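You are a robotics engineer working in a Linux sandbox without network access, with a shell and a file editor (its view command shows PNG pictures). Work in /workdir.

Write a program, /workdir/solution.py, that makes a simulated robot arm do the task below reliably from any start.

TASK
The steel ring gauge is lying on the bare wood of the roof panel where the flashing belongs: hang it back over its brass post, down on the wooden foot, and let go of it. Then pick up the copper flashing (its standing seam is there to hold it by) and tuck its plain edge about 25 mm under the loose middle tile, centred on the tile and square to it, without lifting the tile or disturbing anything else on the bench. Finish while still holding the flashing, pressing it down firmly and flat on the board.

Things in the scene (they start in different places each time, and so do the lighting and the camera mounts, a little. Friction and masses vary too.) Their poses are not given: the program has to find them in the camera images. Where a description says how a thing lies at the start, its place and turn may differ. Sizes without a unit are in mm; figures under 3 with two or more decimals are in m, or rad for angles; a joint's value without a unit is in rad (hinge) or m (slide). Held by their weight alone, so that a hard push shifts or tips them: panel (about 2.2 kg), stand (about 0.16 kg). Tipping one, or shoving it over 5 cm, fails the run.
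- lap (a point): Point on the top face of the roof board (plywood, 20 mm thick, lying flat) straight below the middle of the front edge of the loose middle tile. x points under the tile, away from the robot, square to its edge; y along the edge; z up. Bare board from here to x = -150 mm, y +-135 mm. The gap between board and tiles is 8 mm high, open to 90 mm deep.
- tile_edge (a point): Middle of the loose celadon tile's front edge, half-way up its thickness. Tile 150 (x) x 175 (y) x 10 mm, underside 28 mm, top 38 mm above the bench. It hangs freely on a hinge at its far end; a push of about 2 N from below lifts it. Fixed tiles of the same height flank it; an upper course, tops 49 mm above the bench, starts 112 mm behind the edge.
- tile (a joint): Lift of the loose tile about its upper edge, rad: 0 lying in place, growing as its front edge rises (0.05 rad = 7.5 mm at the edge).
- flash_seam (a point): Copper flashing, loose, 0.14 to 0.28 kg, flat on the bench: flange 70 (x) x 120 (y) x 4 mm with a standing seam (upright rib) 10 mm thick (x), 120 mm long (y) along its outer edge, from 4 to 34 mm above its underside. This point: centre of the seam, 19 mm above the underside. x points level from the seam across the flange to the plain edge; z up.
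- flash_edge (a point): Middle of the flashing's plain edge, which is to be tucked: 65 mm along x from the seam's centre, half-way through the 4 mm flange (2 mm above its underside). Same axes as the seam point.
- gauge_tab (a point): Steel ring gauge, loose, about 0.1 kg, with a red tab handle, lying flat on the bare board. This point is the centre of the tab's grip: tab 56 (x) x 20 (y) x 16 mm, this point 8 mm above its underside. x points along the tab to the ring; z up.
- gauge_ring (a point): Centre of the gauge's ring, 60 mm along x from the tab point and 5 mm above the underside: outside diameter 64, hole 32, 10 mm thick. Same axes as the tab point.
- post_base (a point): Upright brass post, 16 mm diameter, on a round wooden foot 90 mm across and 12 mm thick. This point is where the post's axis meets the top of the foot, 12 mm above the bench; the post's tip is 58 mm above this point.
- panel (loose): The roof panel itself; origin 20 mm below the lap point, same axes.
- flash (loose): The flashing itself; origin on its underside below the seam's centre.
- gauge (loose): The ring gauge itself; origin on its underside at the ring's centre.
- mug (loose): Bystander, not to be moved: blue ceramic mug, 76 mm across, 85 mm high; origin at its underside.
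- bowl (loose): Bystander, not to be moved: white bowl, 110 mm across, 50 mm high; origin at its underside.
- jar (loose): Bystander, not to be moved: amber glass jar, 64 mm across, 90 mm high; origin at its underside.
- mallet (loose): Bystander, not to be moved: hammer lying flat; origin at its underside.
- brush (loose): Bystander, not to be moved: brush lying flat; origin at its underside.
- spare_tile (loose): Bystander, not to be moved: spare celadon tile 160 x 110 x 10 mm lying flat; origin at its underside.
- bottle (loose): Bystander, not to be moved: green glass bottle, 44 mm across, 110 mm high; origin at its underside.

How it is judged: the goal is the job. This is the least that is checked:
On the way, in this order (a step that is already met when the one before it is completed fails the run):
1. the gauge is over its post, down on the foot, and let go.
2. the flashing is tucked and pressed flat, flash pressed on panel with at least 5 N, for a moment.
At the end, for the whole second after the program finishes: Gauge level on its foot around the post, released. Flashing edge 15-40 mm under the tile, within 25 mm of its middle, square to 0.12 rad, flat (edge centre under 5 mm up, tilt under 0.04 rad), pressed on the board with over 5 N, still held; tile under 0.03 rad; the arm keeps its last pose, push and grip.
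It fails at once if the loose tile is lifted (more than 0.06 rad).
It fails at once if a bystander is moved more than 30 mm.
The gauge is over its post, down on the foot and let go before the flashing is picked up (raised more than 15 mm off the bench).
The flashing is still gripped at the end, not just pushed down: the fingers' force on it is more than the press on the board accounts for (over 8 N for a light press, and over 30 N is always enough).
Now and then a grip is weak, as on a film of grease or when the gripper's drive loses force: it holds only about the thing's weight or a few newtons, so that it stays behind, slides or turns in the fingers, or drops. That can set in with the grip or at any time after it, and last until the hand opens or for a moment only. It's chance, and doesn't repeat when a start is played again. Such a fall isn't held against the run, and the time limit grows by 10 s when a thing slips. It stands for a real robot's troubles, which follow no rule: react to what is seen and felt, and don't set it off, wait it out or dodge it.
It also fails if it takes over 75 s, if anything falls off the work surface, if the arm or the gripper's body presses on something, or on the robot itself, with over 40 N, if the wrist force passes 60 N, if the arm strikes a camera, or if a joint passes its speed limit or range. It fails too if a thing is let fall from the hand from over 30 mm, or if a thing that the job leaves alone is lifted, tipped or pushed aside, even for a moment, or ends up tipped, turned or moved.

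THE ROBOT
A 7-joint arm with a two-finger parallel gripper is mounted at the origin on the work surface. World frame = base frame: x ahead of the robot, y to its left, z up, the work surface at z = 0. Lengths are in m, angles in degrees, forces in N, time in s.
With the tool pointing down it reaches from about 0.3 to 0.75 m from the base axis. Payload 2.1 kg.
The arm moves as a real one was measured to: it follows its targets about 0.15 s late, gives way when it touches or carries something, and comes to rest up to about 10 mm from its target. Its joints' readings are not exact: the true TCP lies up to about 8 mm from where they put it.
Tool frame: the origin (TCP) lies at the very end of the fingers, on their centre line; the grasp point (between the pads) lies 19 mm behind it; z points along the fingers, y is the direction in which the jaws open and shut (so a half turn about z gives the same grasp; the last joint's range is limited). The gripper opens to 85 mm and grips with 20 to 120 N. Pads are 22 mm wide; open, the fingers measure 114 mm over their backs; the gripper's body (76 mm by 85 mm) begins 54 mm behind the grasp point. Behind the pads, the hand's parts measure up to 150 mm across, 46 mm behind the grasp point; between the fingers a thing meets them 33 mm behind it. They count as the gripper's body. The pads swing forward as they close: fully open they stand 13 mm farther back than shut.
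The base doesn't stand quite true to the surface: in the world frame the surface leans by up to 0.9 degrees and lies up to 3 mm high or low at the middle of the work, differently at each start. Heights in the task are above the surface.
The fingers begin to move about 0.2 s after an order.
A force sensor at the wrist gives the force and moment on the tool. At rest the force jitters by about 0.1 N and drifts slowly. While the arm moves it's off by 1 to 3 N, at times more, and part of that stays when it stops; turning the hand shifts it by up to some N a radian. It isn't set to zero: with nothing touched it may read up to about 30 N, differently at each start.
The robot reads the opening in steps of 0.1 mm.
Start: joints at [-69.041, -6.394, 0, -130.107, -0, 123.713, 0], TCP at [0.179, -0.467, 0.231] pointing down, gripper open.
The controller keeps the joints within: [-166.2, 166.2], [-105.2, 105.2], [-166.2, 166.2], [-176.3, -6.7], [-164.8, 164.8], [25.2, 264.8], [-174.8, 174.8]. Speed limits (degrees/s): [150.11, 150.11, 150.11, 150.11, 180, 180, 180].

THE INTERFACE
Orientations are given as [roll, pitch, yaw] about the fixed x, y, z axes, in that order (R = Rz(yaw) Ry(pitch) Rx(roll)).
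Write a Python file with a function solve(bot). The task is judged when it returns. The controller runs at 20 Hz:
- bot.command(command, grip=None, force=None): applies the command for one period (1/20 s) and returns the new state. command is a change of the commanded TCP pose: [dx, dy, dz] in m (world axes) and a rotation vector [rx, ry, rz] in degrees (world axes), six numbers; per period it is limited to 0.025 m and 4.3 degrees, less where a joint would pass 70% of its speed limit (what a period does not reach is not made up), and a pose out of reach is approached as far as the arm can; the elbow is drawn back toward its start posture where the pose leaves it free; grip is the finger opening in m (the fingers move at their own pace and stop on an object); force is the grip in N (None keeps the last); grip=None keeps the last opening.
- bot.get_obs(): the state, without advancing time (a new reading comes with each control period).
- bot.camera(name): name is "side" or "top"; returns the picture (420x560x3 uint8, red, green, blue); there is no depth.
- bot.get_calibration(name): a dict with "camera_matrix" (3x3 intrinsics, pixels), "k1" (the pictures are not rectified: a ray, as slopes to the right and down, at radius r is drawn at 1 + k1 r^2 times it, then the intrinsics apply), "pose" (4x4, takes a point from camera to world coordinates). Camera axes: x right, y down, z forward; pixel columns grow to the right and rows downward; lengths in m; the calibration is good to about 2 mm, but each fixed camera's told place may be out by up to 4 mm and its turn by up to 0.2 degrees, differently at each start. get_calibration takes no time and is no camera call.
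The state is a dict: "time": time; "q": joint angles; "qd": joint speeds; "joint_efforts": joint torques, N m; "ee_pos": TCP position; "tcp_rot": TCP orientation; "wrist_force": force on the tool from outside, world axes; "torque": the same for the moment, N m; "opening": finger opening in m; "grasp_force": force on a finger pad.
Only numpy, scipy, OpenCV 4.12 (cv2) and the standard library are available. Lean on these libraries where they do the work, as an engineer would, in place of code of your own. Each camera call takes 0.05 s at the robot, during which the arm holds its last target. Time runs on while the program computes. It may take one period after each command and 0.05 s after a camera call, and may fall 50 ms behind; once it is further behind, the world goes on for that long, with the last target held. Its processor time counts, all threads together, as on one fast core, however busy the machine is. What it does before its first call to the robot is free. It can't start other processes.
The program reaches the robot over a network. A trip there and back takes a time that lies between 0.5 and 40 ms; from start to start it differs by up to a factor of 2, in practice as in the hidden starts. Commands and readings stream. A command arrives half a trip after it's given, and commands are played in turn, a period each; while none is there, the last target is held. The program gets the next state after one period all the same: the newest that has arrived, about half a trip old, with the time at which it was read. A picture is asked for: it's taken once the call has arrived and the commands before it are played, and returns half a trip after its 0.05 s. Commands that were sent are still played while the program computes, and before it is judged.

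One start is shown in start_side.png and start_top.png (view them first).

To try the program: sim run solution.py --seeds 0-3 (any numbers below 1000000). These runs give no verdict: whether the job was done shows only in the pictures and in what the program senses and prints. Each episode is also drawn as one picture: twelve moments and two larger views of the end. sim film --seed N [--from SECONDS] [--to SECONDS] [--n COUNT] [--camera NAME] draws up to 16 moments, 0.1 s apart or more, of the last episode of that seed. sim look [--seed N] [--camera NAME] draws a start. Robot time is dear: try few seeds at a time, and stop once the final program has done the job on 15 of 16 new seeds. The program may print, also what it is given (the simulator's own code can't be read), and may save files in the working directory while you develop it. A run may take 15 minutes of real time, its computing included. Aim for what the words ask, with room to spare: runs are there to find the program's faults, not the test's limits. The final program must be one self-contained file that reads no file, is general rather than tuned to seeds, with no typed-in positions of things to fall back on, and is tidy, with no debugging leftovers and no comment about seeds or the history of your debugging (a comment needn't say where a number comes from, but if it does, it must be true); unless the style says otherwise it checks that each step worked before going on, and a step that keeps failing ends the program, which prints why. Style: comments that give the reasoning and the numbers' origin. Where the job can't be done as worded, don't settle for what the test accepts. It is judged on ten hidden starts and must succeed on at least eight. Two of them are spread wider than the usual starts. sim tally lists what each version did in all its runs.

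```bash
cd /workdir; ls -la; sim --help; nproc; python3 -V
```

View /workdir/start_side.png

View /workdir/start_top.png

```text
total 664
drwxr-xr-x  3 agent agent   4096 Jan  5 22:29 .
drwxr-xr-x 23 root  root    4096 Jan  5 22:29 ..
drwxr-xr-x  2 agent agent   4096 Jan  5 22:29 pics
-rw-r--r--  1 agent agent 324228 Jan  1  1970 start_side.png
-rw-r--r--  1 agent agent 337859 Jan  1  1970 start_top.png
usage: sim [-h] {run,look,film,tally} ...

positional arguments:
  {run,look,film,tally}

options:
  -h, --help            show this help message and exit
4
Python 3.13.15
```

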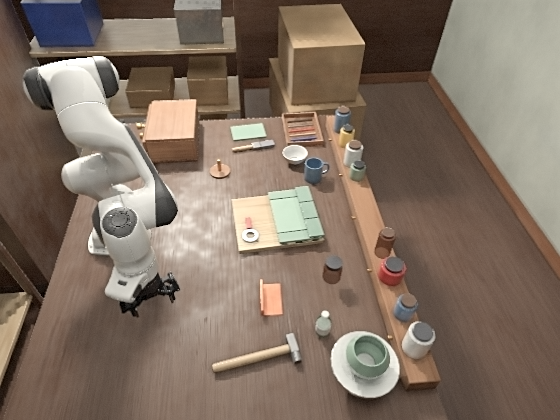

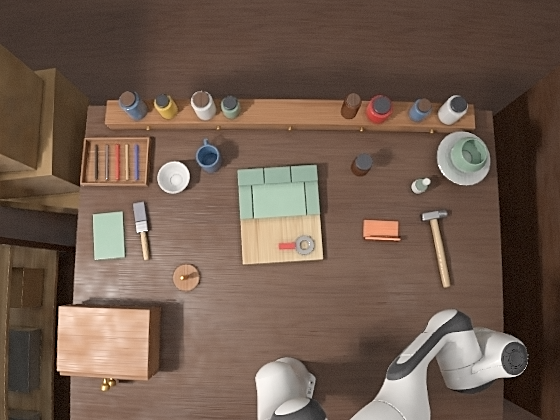

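```bash
cd /workdir; for c in run look film tally; do sim $c --help; done; ls pics; python3 -c "import cv2,scipy,numpy;print(cv2.__version__,scipy.__version__,numpy.__version__)"; python3 -c "import matplotlib"; time sim look --seed 1 --camera top
```

```text
usage: sim run [-h] [--seeds SEEDS] [--film] program

positional arguments:
  program

options:
  -h, --help     show this help message and exit
  --seeds SEEDS
  --film
usage: sim look [-h] [--seed SEED] [--camera CAMERA]

options:
  -h, --help       show this help message and exit
  --seed SEED
  --camera CAMERA
usage: sim film [-h] [--seed SEED] [--from START] [--to STOP] [--n N]
                [--camera CAMERA]

options:
  -h, --help       show this help message and exit
  --seed SEED
  --from START
  --to STOP
  --n N
  --camera CAMERA
usage: sim tally [-h] [program]

positional arguments:
  program

options:
  -h, --help  show this help message and exit
4.12.0 1.16.1 2.3.5
picture: /workdir/pics/look_1.png
Traceback (most recent call last):
  File "<string>", line 1, in <module>
    import matplotlib
ModuleNotFoundError: No module named 'matplotlib'

real	0m2.142s
user	0m0.029s
sys	0m0.000s
```

```bash
cd /workdir; mkdir -p data; cat > cap.py <<'E'
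import pickle, numpy as np, time
def solve(bot):
    d={n:(bot.camera(n),bot.get_calibration(n)) for n in('top','side')}
    d['top2']=bot.camera('top')
    o=bot.get_obs(); d['obs']=o
    tag='%d'%(time.time()*1000)
    print(tag)
    pickle.dump(d,open('/workdir/data/cap_%s.pkl'%tag,'wb'))
E
time sim run cap.py --seeds 0-11; ls data pics
```

```text
seed 0: ran (1.49 s)
  peaks (forces smoothed over 0.04 s; joint_speed as a share of its limit): {'wrist_N': 0.05, 'joint_speed': 0.0}
  printed:
    1799188209576
seed 1: ran (1.48 s)
  peaks (forces smoothed over 0.04 s; joint_speed as a share of its limit): {'wrist_N': 0.04, 'joint_speed': 0.0}
  printed:
    1799188208801
seed 2: ran (1.49 s)
  peaks (forces smoothed over 0.04 s; joint_speed as a share of its limit): {'wrist_N': 0.05, 'joint_speed': 0.0}
  printed:
    1799188209577
seed 3: ran (1.49 s)
  peaks (forces smoothed over 0.04 s; joint_speed as a share of its limit): {'wrist_N': 0.05, 'joint_speed': 0.0}
  printed:
    1799188209611
seed 4: ran (1.49 s)
  peaks (forces smoothed over 0.04 s; joint_speed as a share of its limit): {'wrist_N': 0.05, 'joint_speed': 0.0}
  printed:
    1799188213080
seed 5: ran (1.48 s)
  peaks (forces smoothed over 0.04 s; joint_speed as a share of its limit): {'wrist_N': 0.05, 'joint_speed': 0.0}
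  printed:
    1799188213809
seed 6: ran (1.49 s)
  peaks (forces smoothed over 0.04 s; joint_speed as a share of its limit): {'wrist_N': 0.05, 'joint_speed': 0.0}
  printed:
    1799188214112
seed 7: ran (1.48 s)
  peaks (forces smoothed over 0.04 s; joint_speed as a share of its limit): {'wrist_N': 0.05, 'joint_speed': 0.0}
  printed:
    1799188214126
seed 8: ran (1.49 s)
  peaks (forces smoothed over 0.04 s; joint_speed as a share of its limit): {'wrist_N': 0.06, 'joint_speed': 0.0}
  printed:
    1799188217327
seed 9: ran (1.5 s)
  peaks (forces smoothed over 0.04 s; joint_speed as a share of its limit): {'wrist_N': 0.04, 'joint_speed': 0.0}
  printed:
    1799188218370
seed 10: ran (1.49 s)
  peaks (forces smoothed over 0.04 s; joint_speed as a share of its limit): {'wrist_N': 0.04, 'joint_speed': 0.0}
  printed:
    1799188218357
seed 11: ran (1.48 s)
  peaks (forces smoothed over 0.04 s; joint_speed as a share of its limit): {'wrist_N': 0.06, 'joint_speed': 0.0}
  printed:
    1799188218681
12 run
data:
cap_1799188208801.pkl
cap_1799188209576.pkl
cap_1799188209577.pkl
cap_1799188209611.pkl
cap_1799188213080.pkl
cap_1799188213809.pkl
cap_1799188214112.pkl
cap_1799188214126.pkl
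cap_1799188217327.pkl
cap_1799188218357.pkl
cap_1799188218370.pkl
cap_1799188218681.pkl

pics:
look_1.png

real	0m13.206s
user	0m0.024s
sys	0m0.004s
```

```bash
cd /workdir/data; i=0; for t in 209576 208801 209577 209611 213080 213809 214112 214126 217327 218370 218357 218681; do mv cap_1799188$t.pkl s$i.pkl; i=$((i+1)); done; cd ..; cat > m.py <<'E'
import pickle,cv2,numpy as np
np.set_printoptions(precision=4,suppress=True)
D=[pickle.load(open(f'data/s{i}.pkl','rb')) for i in range(12)]
for d in D[:2]:
    print(d['top'][1],d['side'][1],d['obs'])
    print((d['top'][0].astype(float)-d['top2']).std())
for n in('top','side'):
    ims=[d[n][0][80:380,60:520,::-1] for d in D]
    cv2.imwrite(f'pics/m_{n}.png',np.vstack([np.hstack(ims[i:i+3]) for i in range(0,12,3)]))
cv2.imwrite('pics/z_top.png',cv2.resize(D[0]['top'][0][140:320,150:430,::-1],None,fx=5,fy=5,interpolation=cv2.INTER_CUBIC))
cv2.imwrite('pics/z_side.png',cv2.resize(D[0]['side'][0][140:340,180:380,::-1],None,fx=5,fy=5,interpolation=cv2.INTER_CUBIC))
E
python3 m.py
```

View /workdir/pics/m_top.png

View /workdir/pics/m_side.png

View /workdir/pics/z_top.png

View /workdir/pics/z_side.png

```text
{'camera_matrix': array([[422.3619,   0.    , 280.3784],
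       [  0.    , 422.3619, 214.7603],
       [  0.    ,   0.    ,   1.    ]]), 'k1': -0.12678957672888294, 'pose': array([[-0.0059, -0.9887,  0.1501,  0.3447],
       [-1.    ,  0.0069,  0.0061,  0.0089],
       [-0.007 , -0.15  , -0.9887,  1.4407],
       [ 0.    ,  0.    ,  0.    ,  1.    ]])} {'camera_matrix': array([[415.6571,   0.    , 278.9208],
       [  0.    , 415.6571, 213.5035],
       [  0.    ,   0.    ,   1.    ]]), 'k1': 0.03265415875110028, 'pose': array([[ 0.9956, -0.0634,  0.0684,  0.4493],
       [-0.0931, -0.719 ,  0.6887, -1.0641],
       [ 0.0055, -0.6921, -0.7218,  1.1904],
       [ 0.    ,  0.    ,  0.    ,  1.    ]])} {'time': 0.1833, 'q': array([ -69.0415,   -6.4352,   -0.002 , -130.1615,    0.0004,  123.7042,
          0.002 ]), 'qd': array([ 0.0509,  0.0174,  0.0528,  0.0565, -0.0492, -0.0209, -0.055 ]), 'joint_efforts': array([ -0.0602, -26.5177,  -0.1672,  22.9897,   0.6888,   2.4388,
        -0.0198]), 'ee_pos': array([ 0.1787, -0.4666,  0.2312]), 'tcp_rot': array([-179.9994,    0.0221,  -69.0457]), 'wrist_force': array([  3.8361,   7.3703, -12.2329]), 'torque': array([ 0.2258, -0.0081,  0.0786]), 'grasp_force': 0.0, 'opening': 0.085386}
3.033437290782521
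{'camera_matrix': array([[422.3619,   0.    , 280.3784],
       [  0.    , 422.3619, 214.7603],
       [  0.    ,   0.    ,   1.    ]]), 'k1': -0.12678957672888294, 'pose': array([[-0.0201, -0.9893,  0.1448,  0.3475],
       [-0.9998,  0.0202, -0.0006,  0.032 ],
       [-0.0023, -0.1448, -0.9895,  1.4632],
       [ 0.    ,  0.    ,  0.    ,  1.    ]])} {'camera_matrix': array([[415.6571,   0.    , 278.9208],
       [  0.    , 415.6571, 213.5035],
       [  0.    ,   0.    ,   1.    ]]), 'k1': 0.03265415875110028, 'pose': array([[ 0.9924, -0.1087,  0.058 ,  0.4635],
       [-0.1192, -0.727 ,  0.6762, -1.0386],
       [-0.0314, -0.678 , -0.7344,  1.2129],
       [ 0.    ,  0.    ,  0.    ,  1.    ]])} {'time': 0.1833, 'q': array([ -69.043 ,   -6.4328,   -0.0008, -130.1592,   -0.0017,  123.7079,
         -0.0003]), 'qd': array([-0.0848,  0.0226, -0.0253,  0.0199,  0.0195,  0.0213,  0.0054]), 'joint_efforts': array([  0.3187, -26.646 ,   0.2645,  22.9299,   0.6958,   2.4306,
        -0.0358]), 'ee_pos': array([ 0.1787, -0.4666,  0.2312]), 'tcp_rot': array([179.9987,   0.0184, -69.0425]), 'wrist_force': array([ 1.1406, -6.8829, -3.173 ]), 'torque': array([0.0217, 0.0005, 0.0127]), 'grasp_force': 0.0, 'opening': 0.085386}
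2.979876466733372
```

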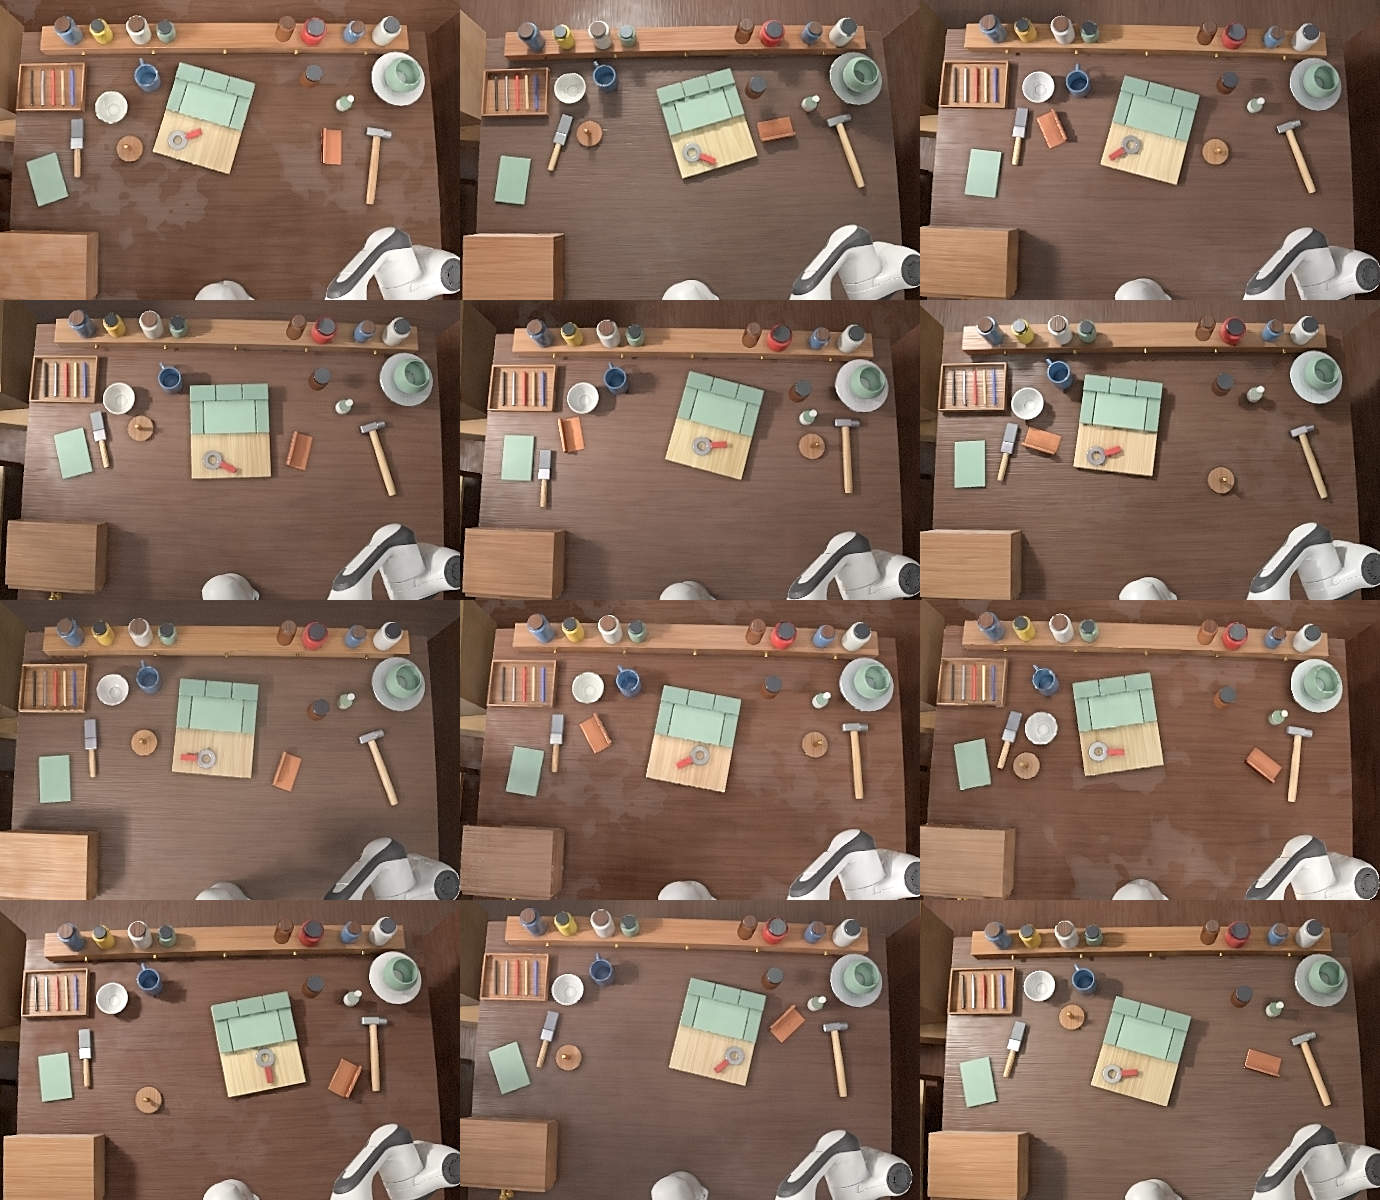

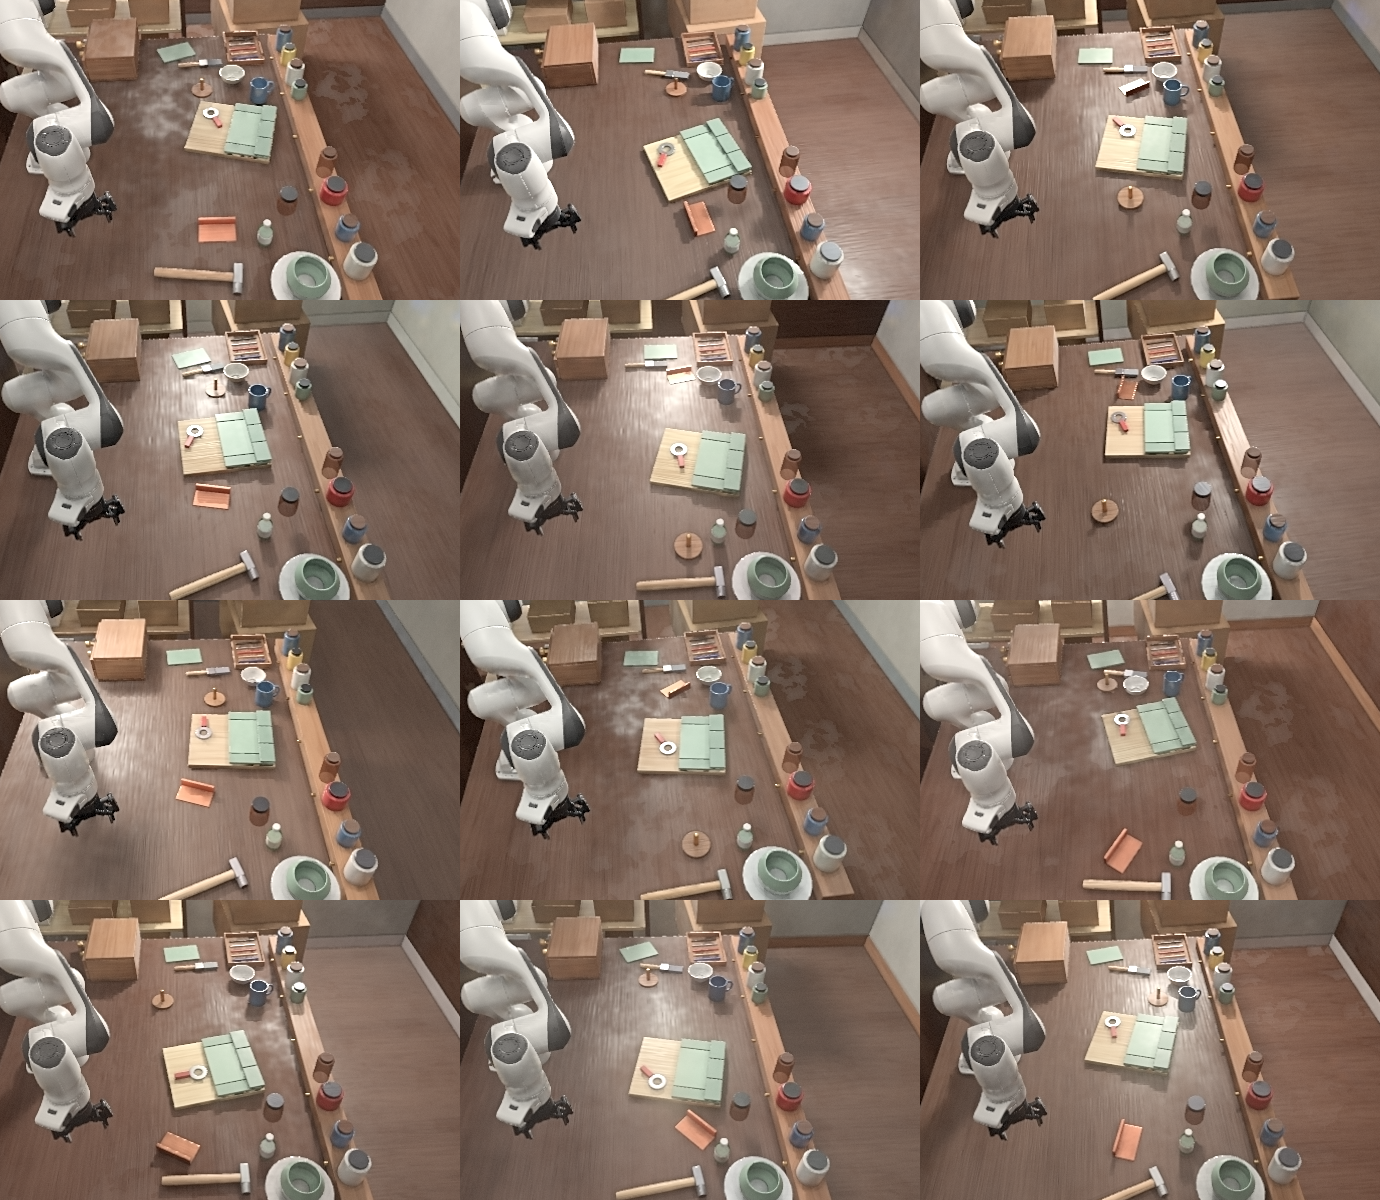

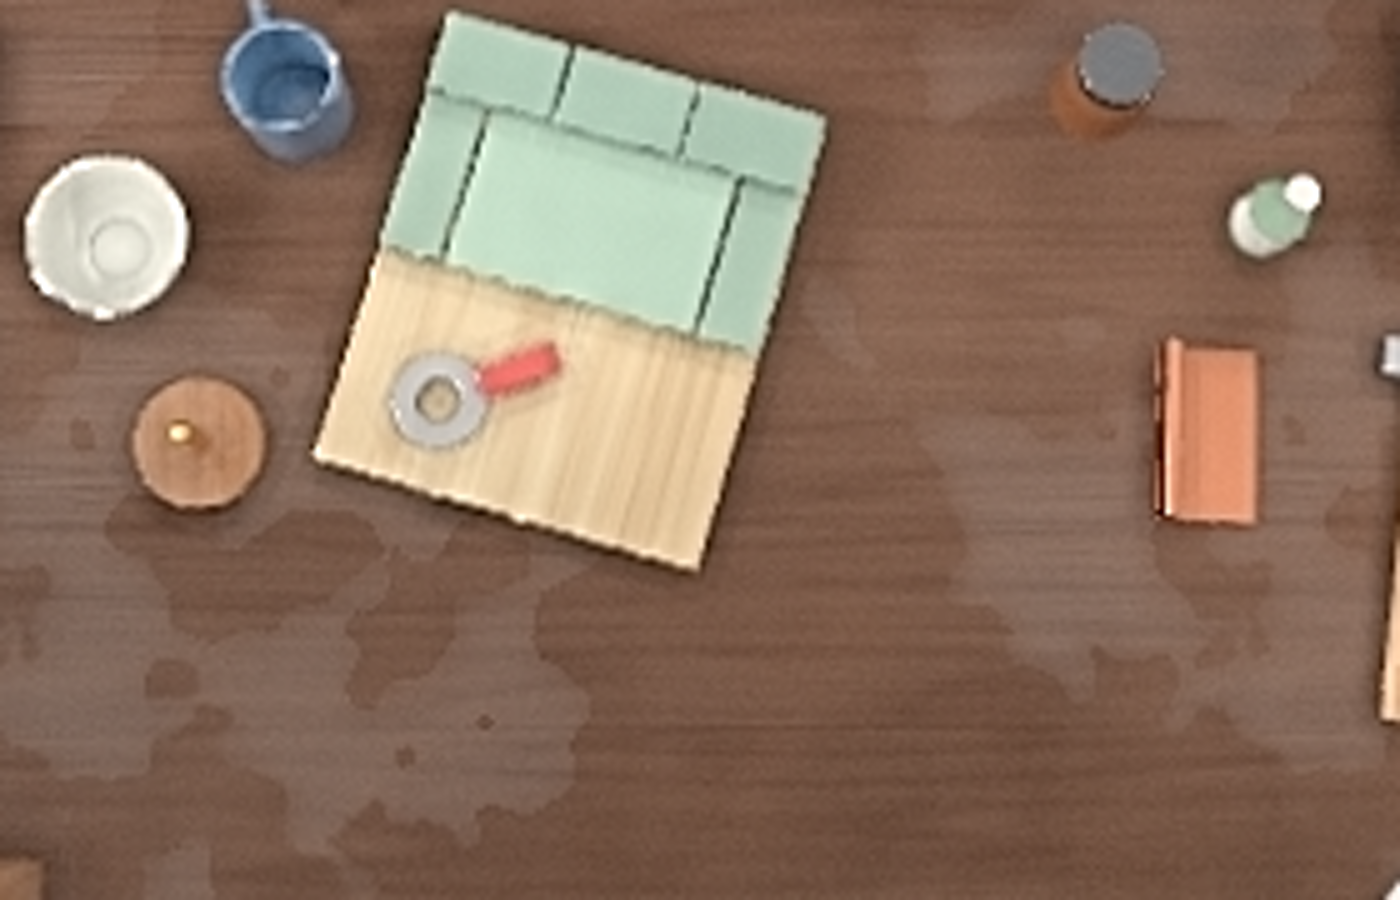

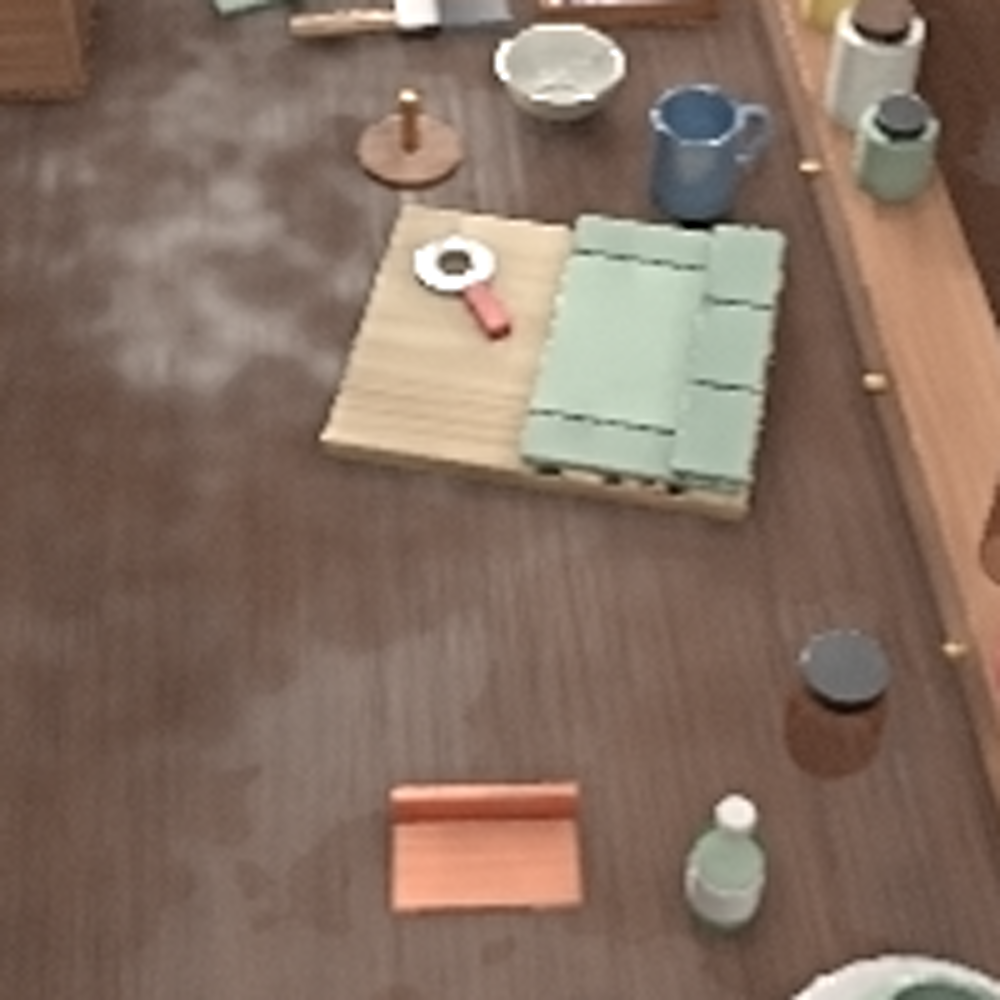

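```bash
cd /workdir; cat > m2.py <<'E'
import pickle,cv2,numpy as np
D=[pickle.load(open(f'data/s{i}.pkl','rb')) for i in range(12)]
rows=[]
for i in (0,1,5,7,8,9):
    im=cv2.GaussianBlur(D[i]['top'][0].astype(np.float32),(0,0),.8)[120:320,70:500]+5
    l=np.log(im); a=l[...,0]-l[...,1]; b=l[...,1]-l[...,2]
    f=lambda v,lo,hi:cv2.applyColorMap(np.uint8(np.clip((np.floor(v*10)/10-lo)/(hi-lo),0,1)*255),cv2.COLORMAP_TURBO)
    a[:8]=np.linspace(-.2,.9,a.shape[1]);b[:8]=np.linspace(-.1,.6,a.shape[1])
    rows.append(np.hstack([np.uint8(im[...,::-1]-5),f(a,-.2,.8),f(b,-.1,.5)]))
cv2.imwrite('pics/c.png',np.vstack(rows))
E
python3 m2.py
```

View /workdir/pics/c.png

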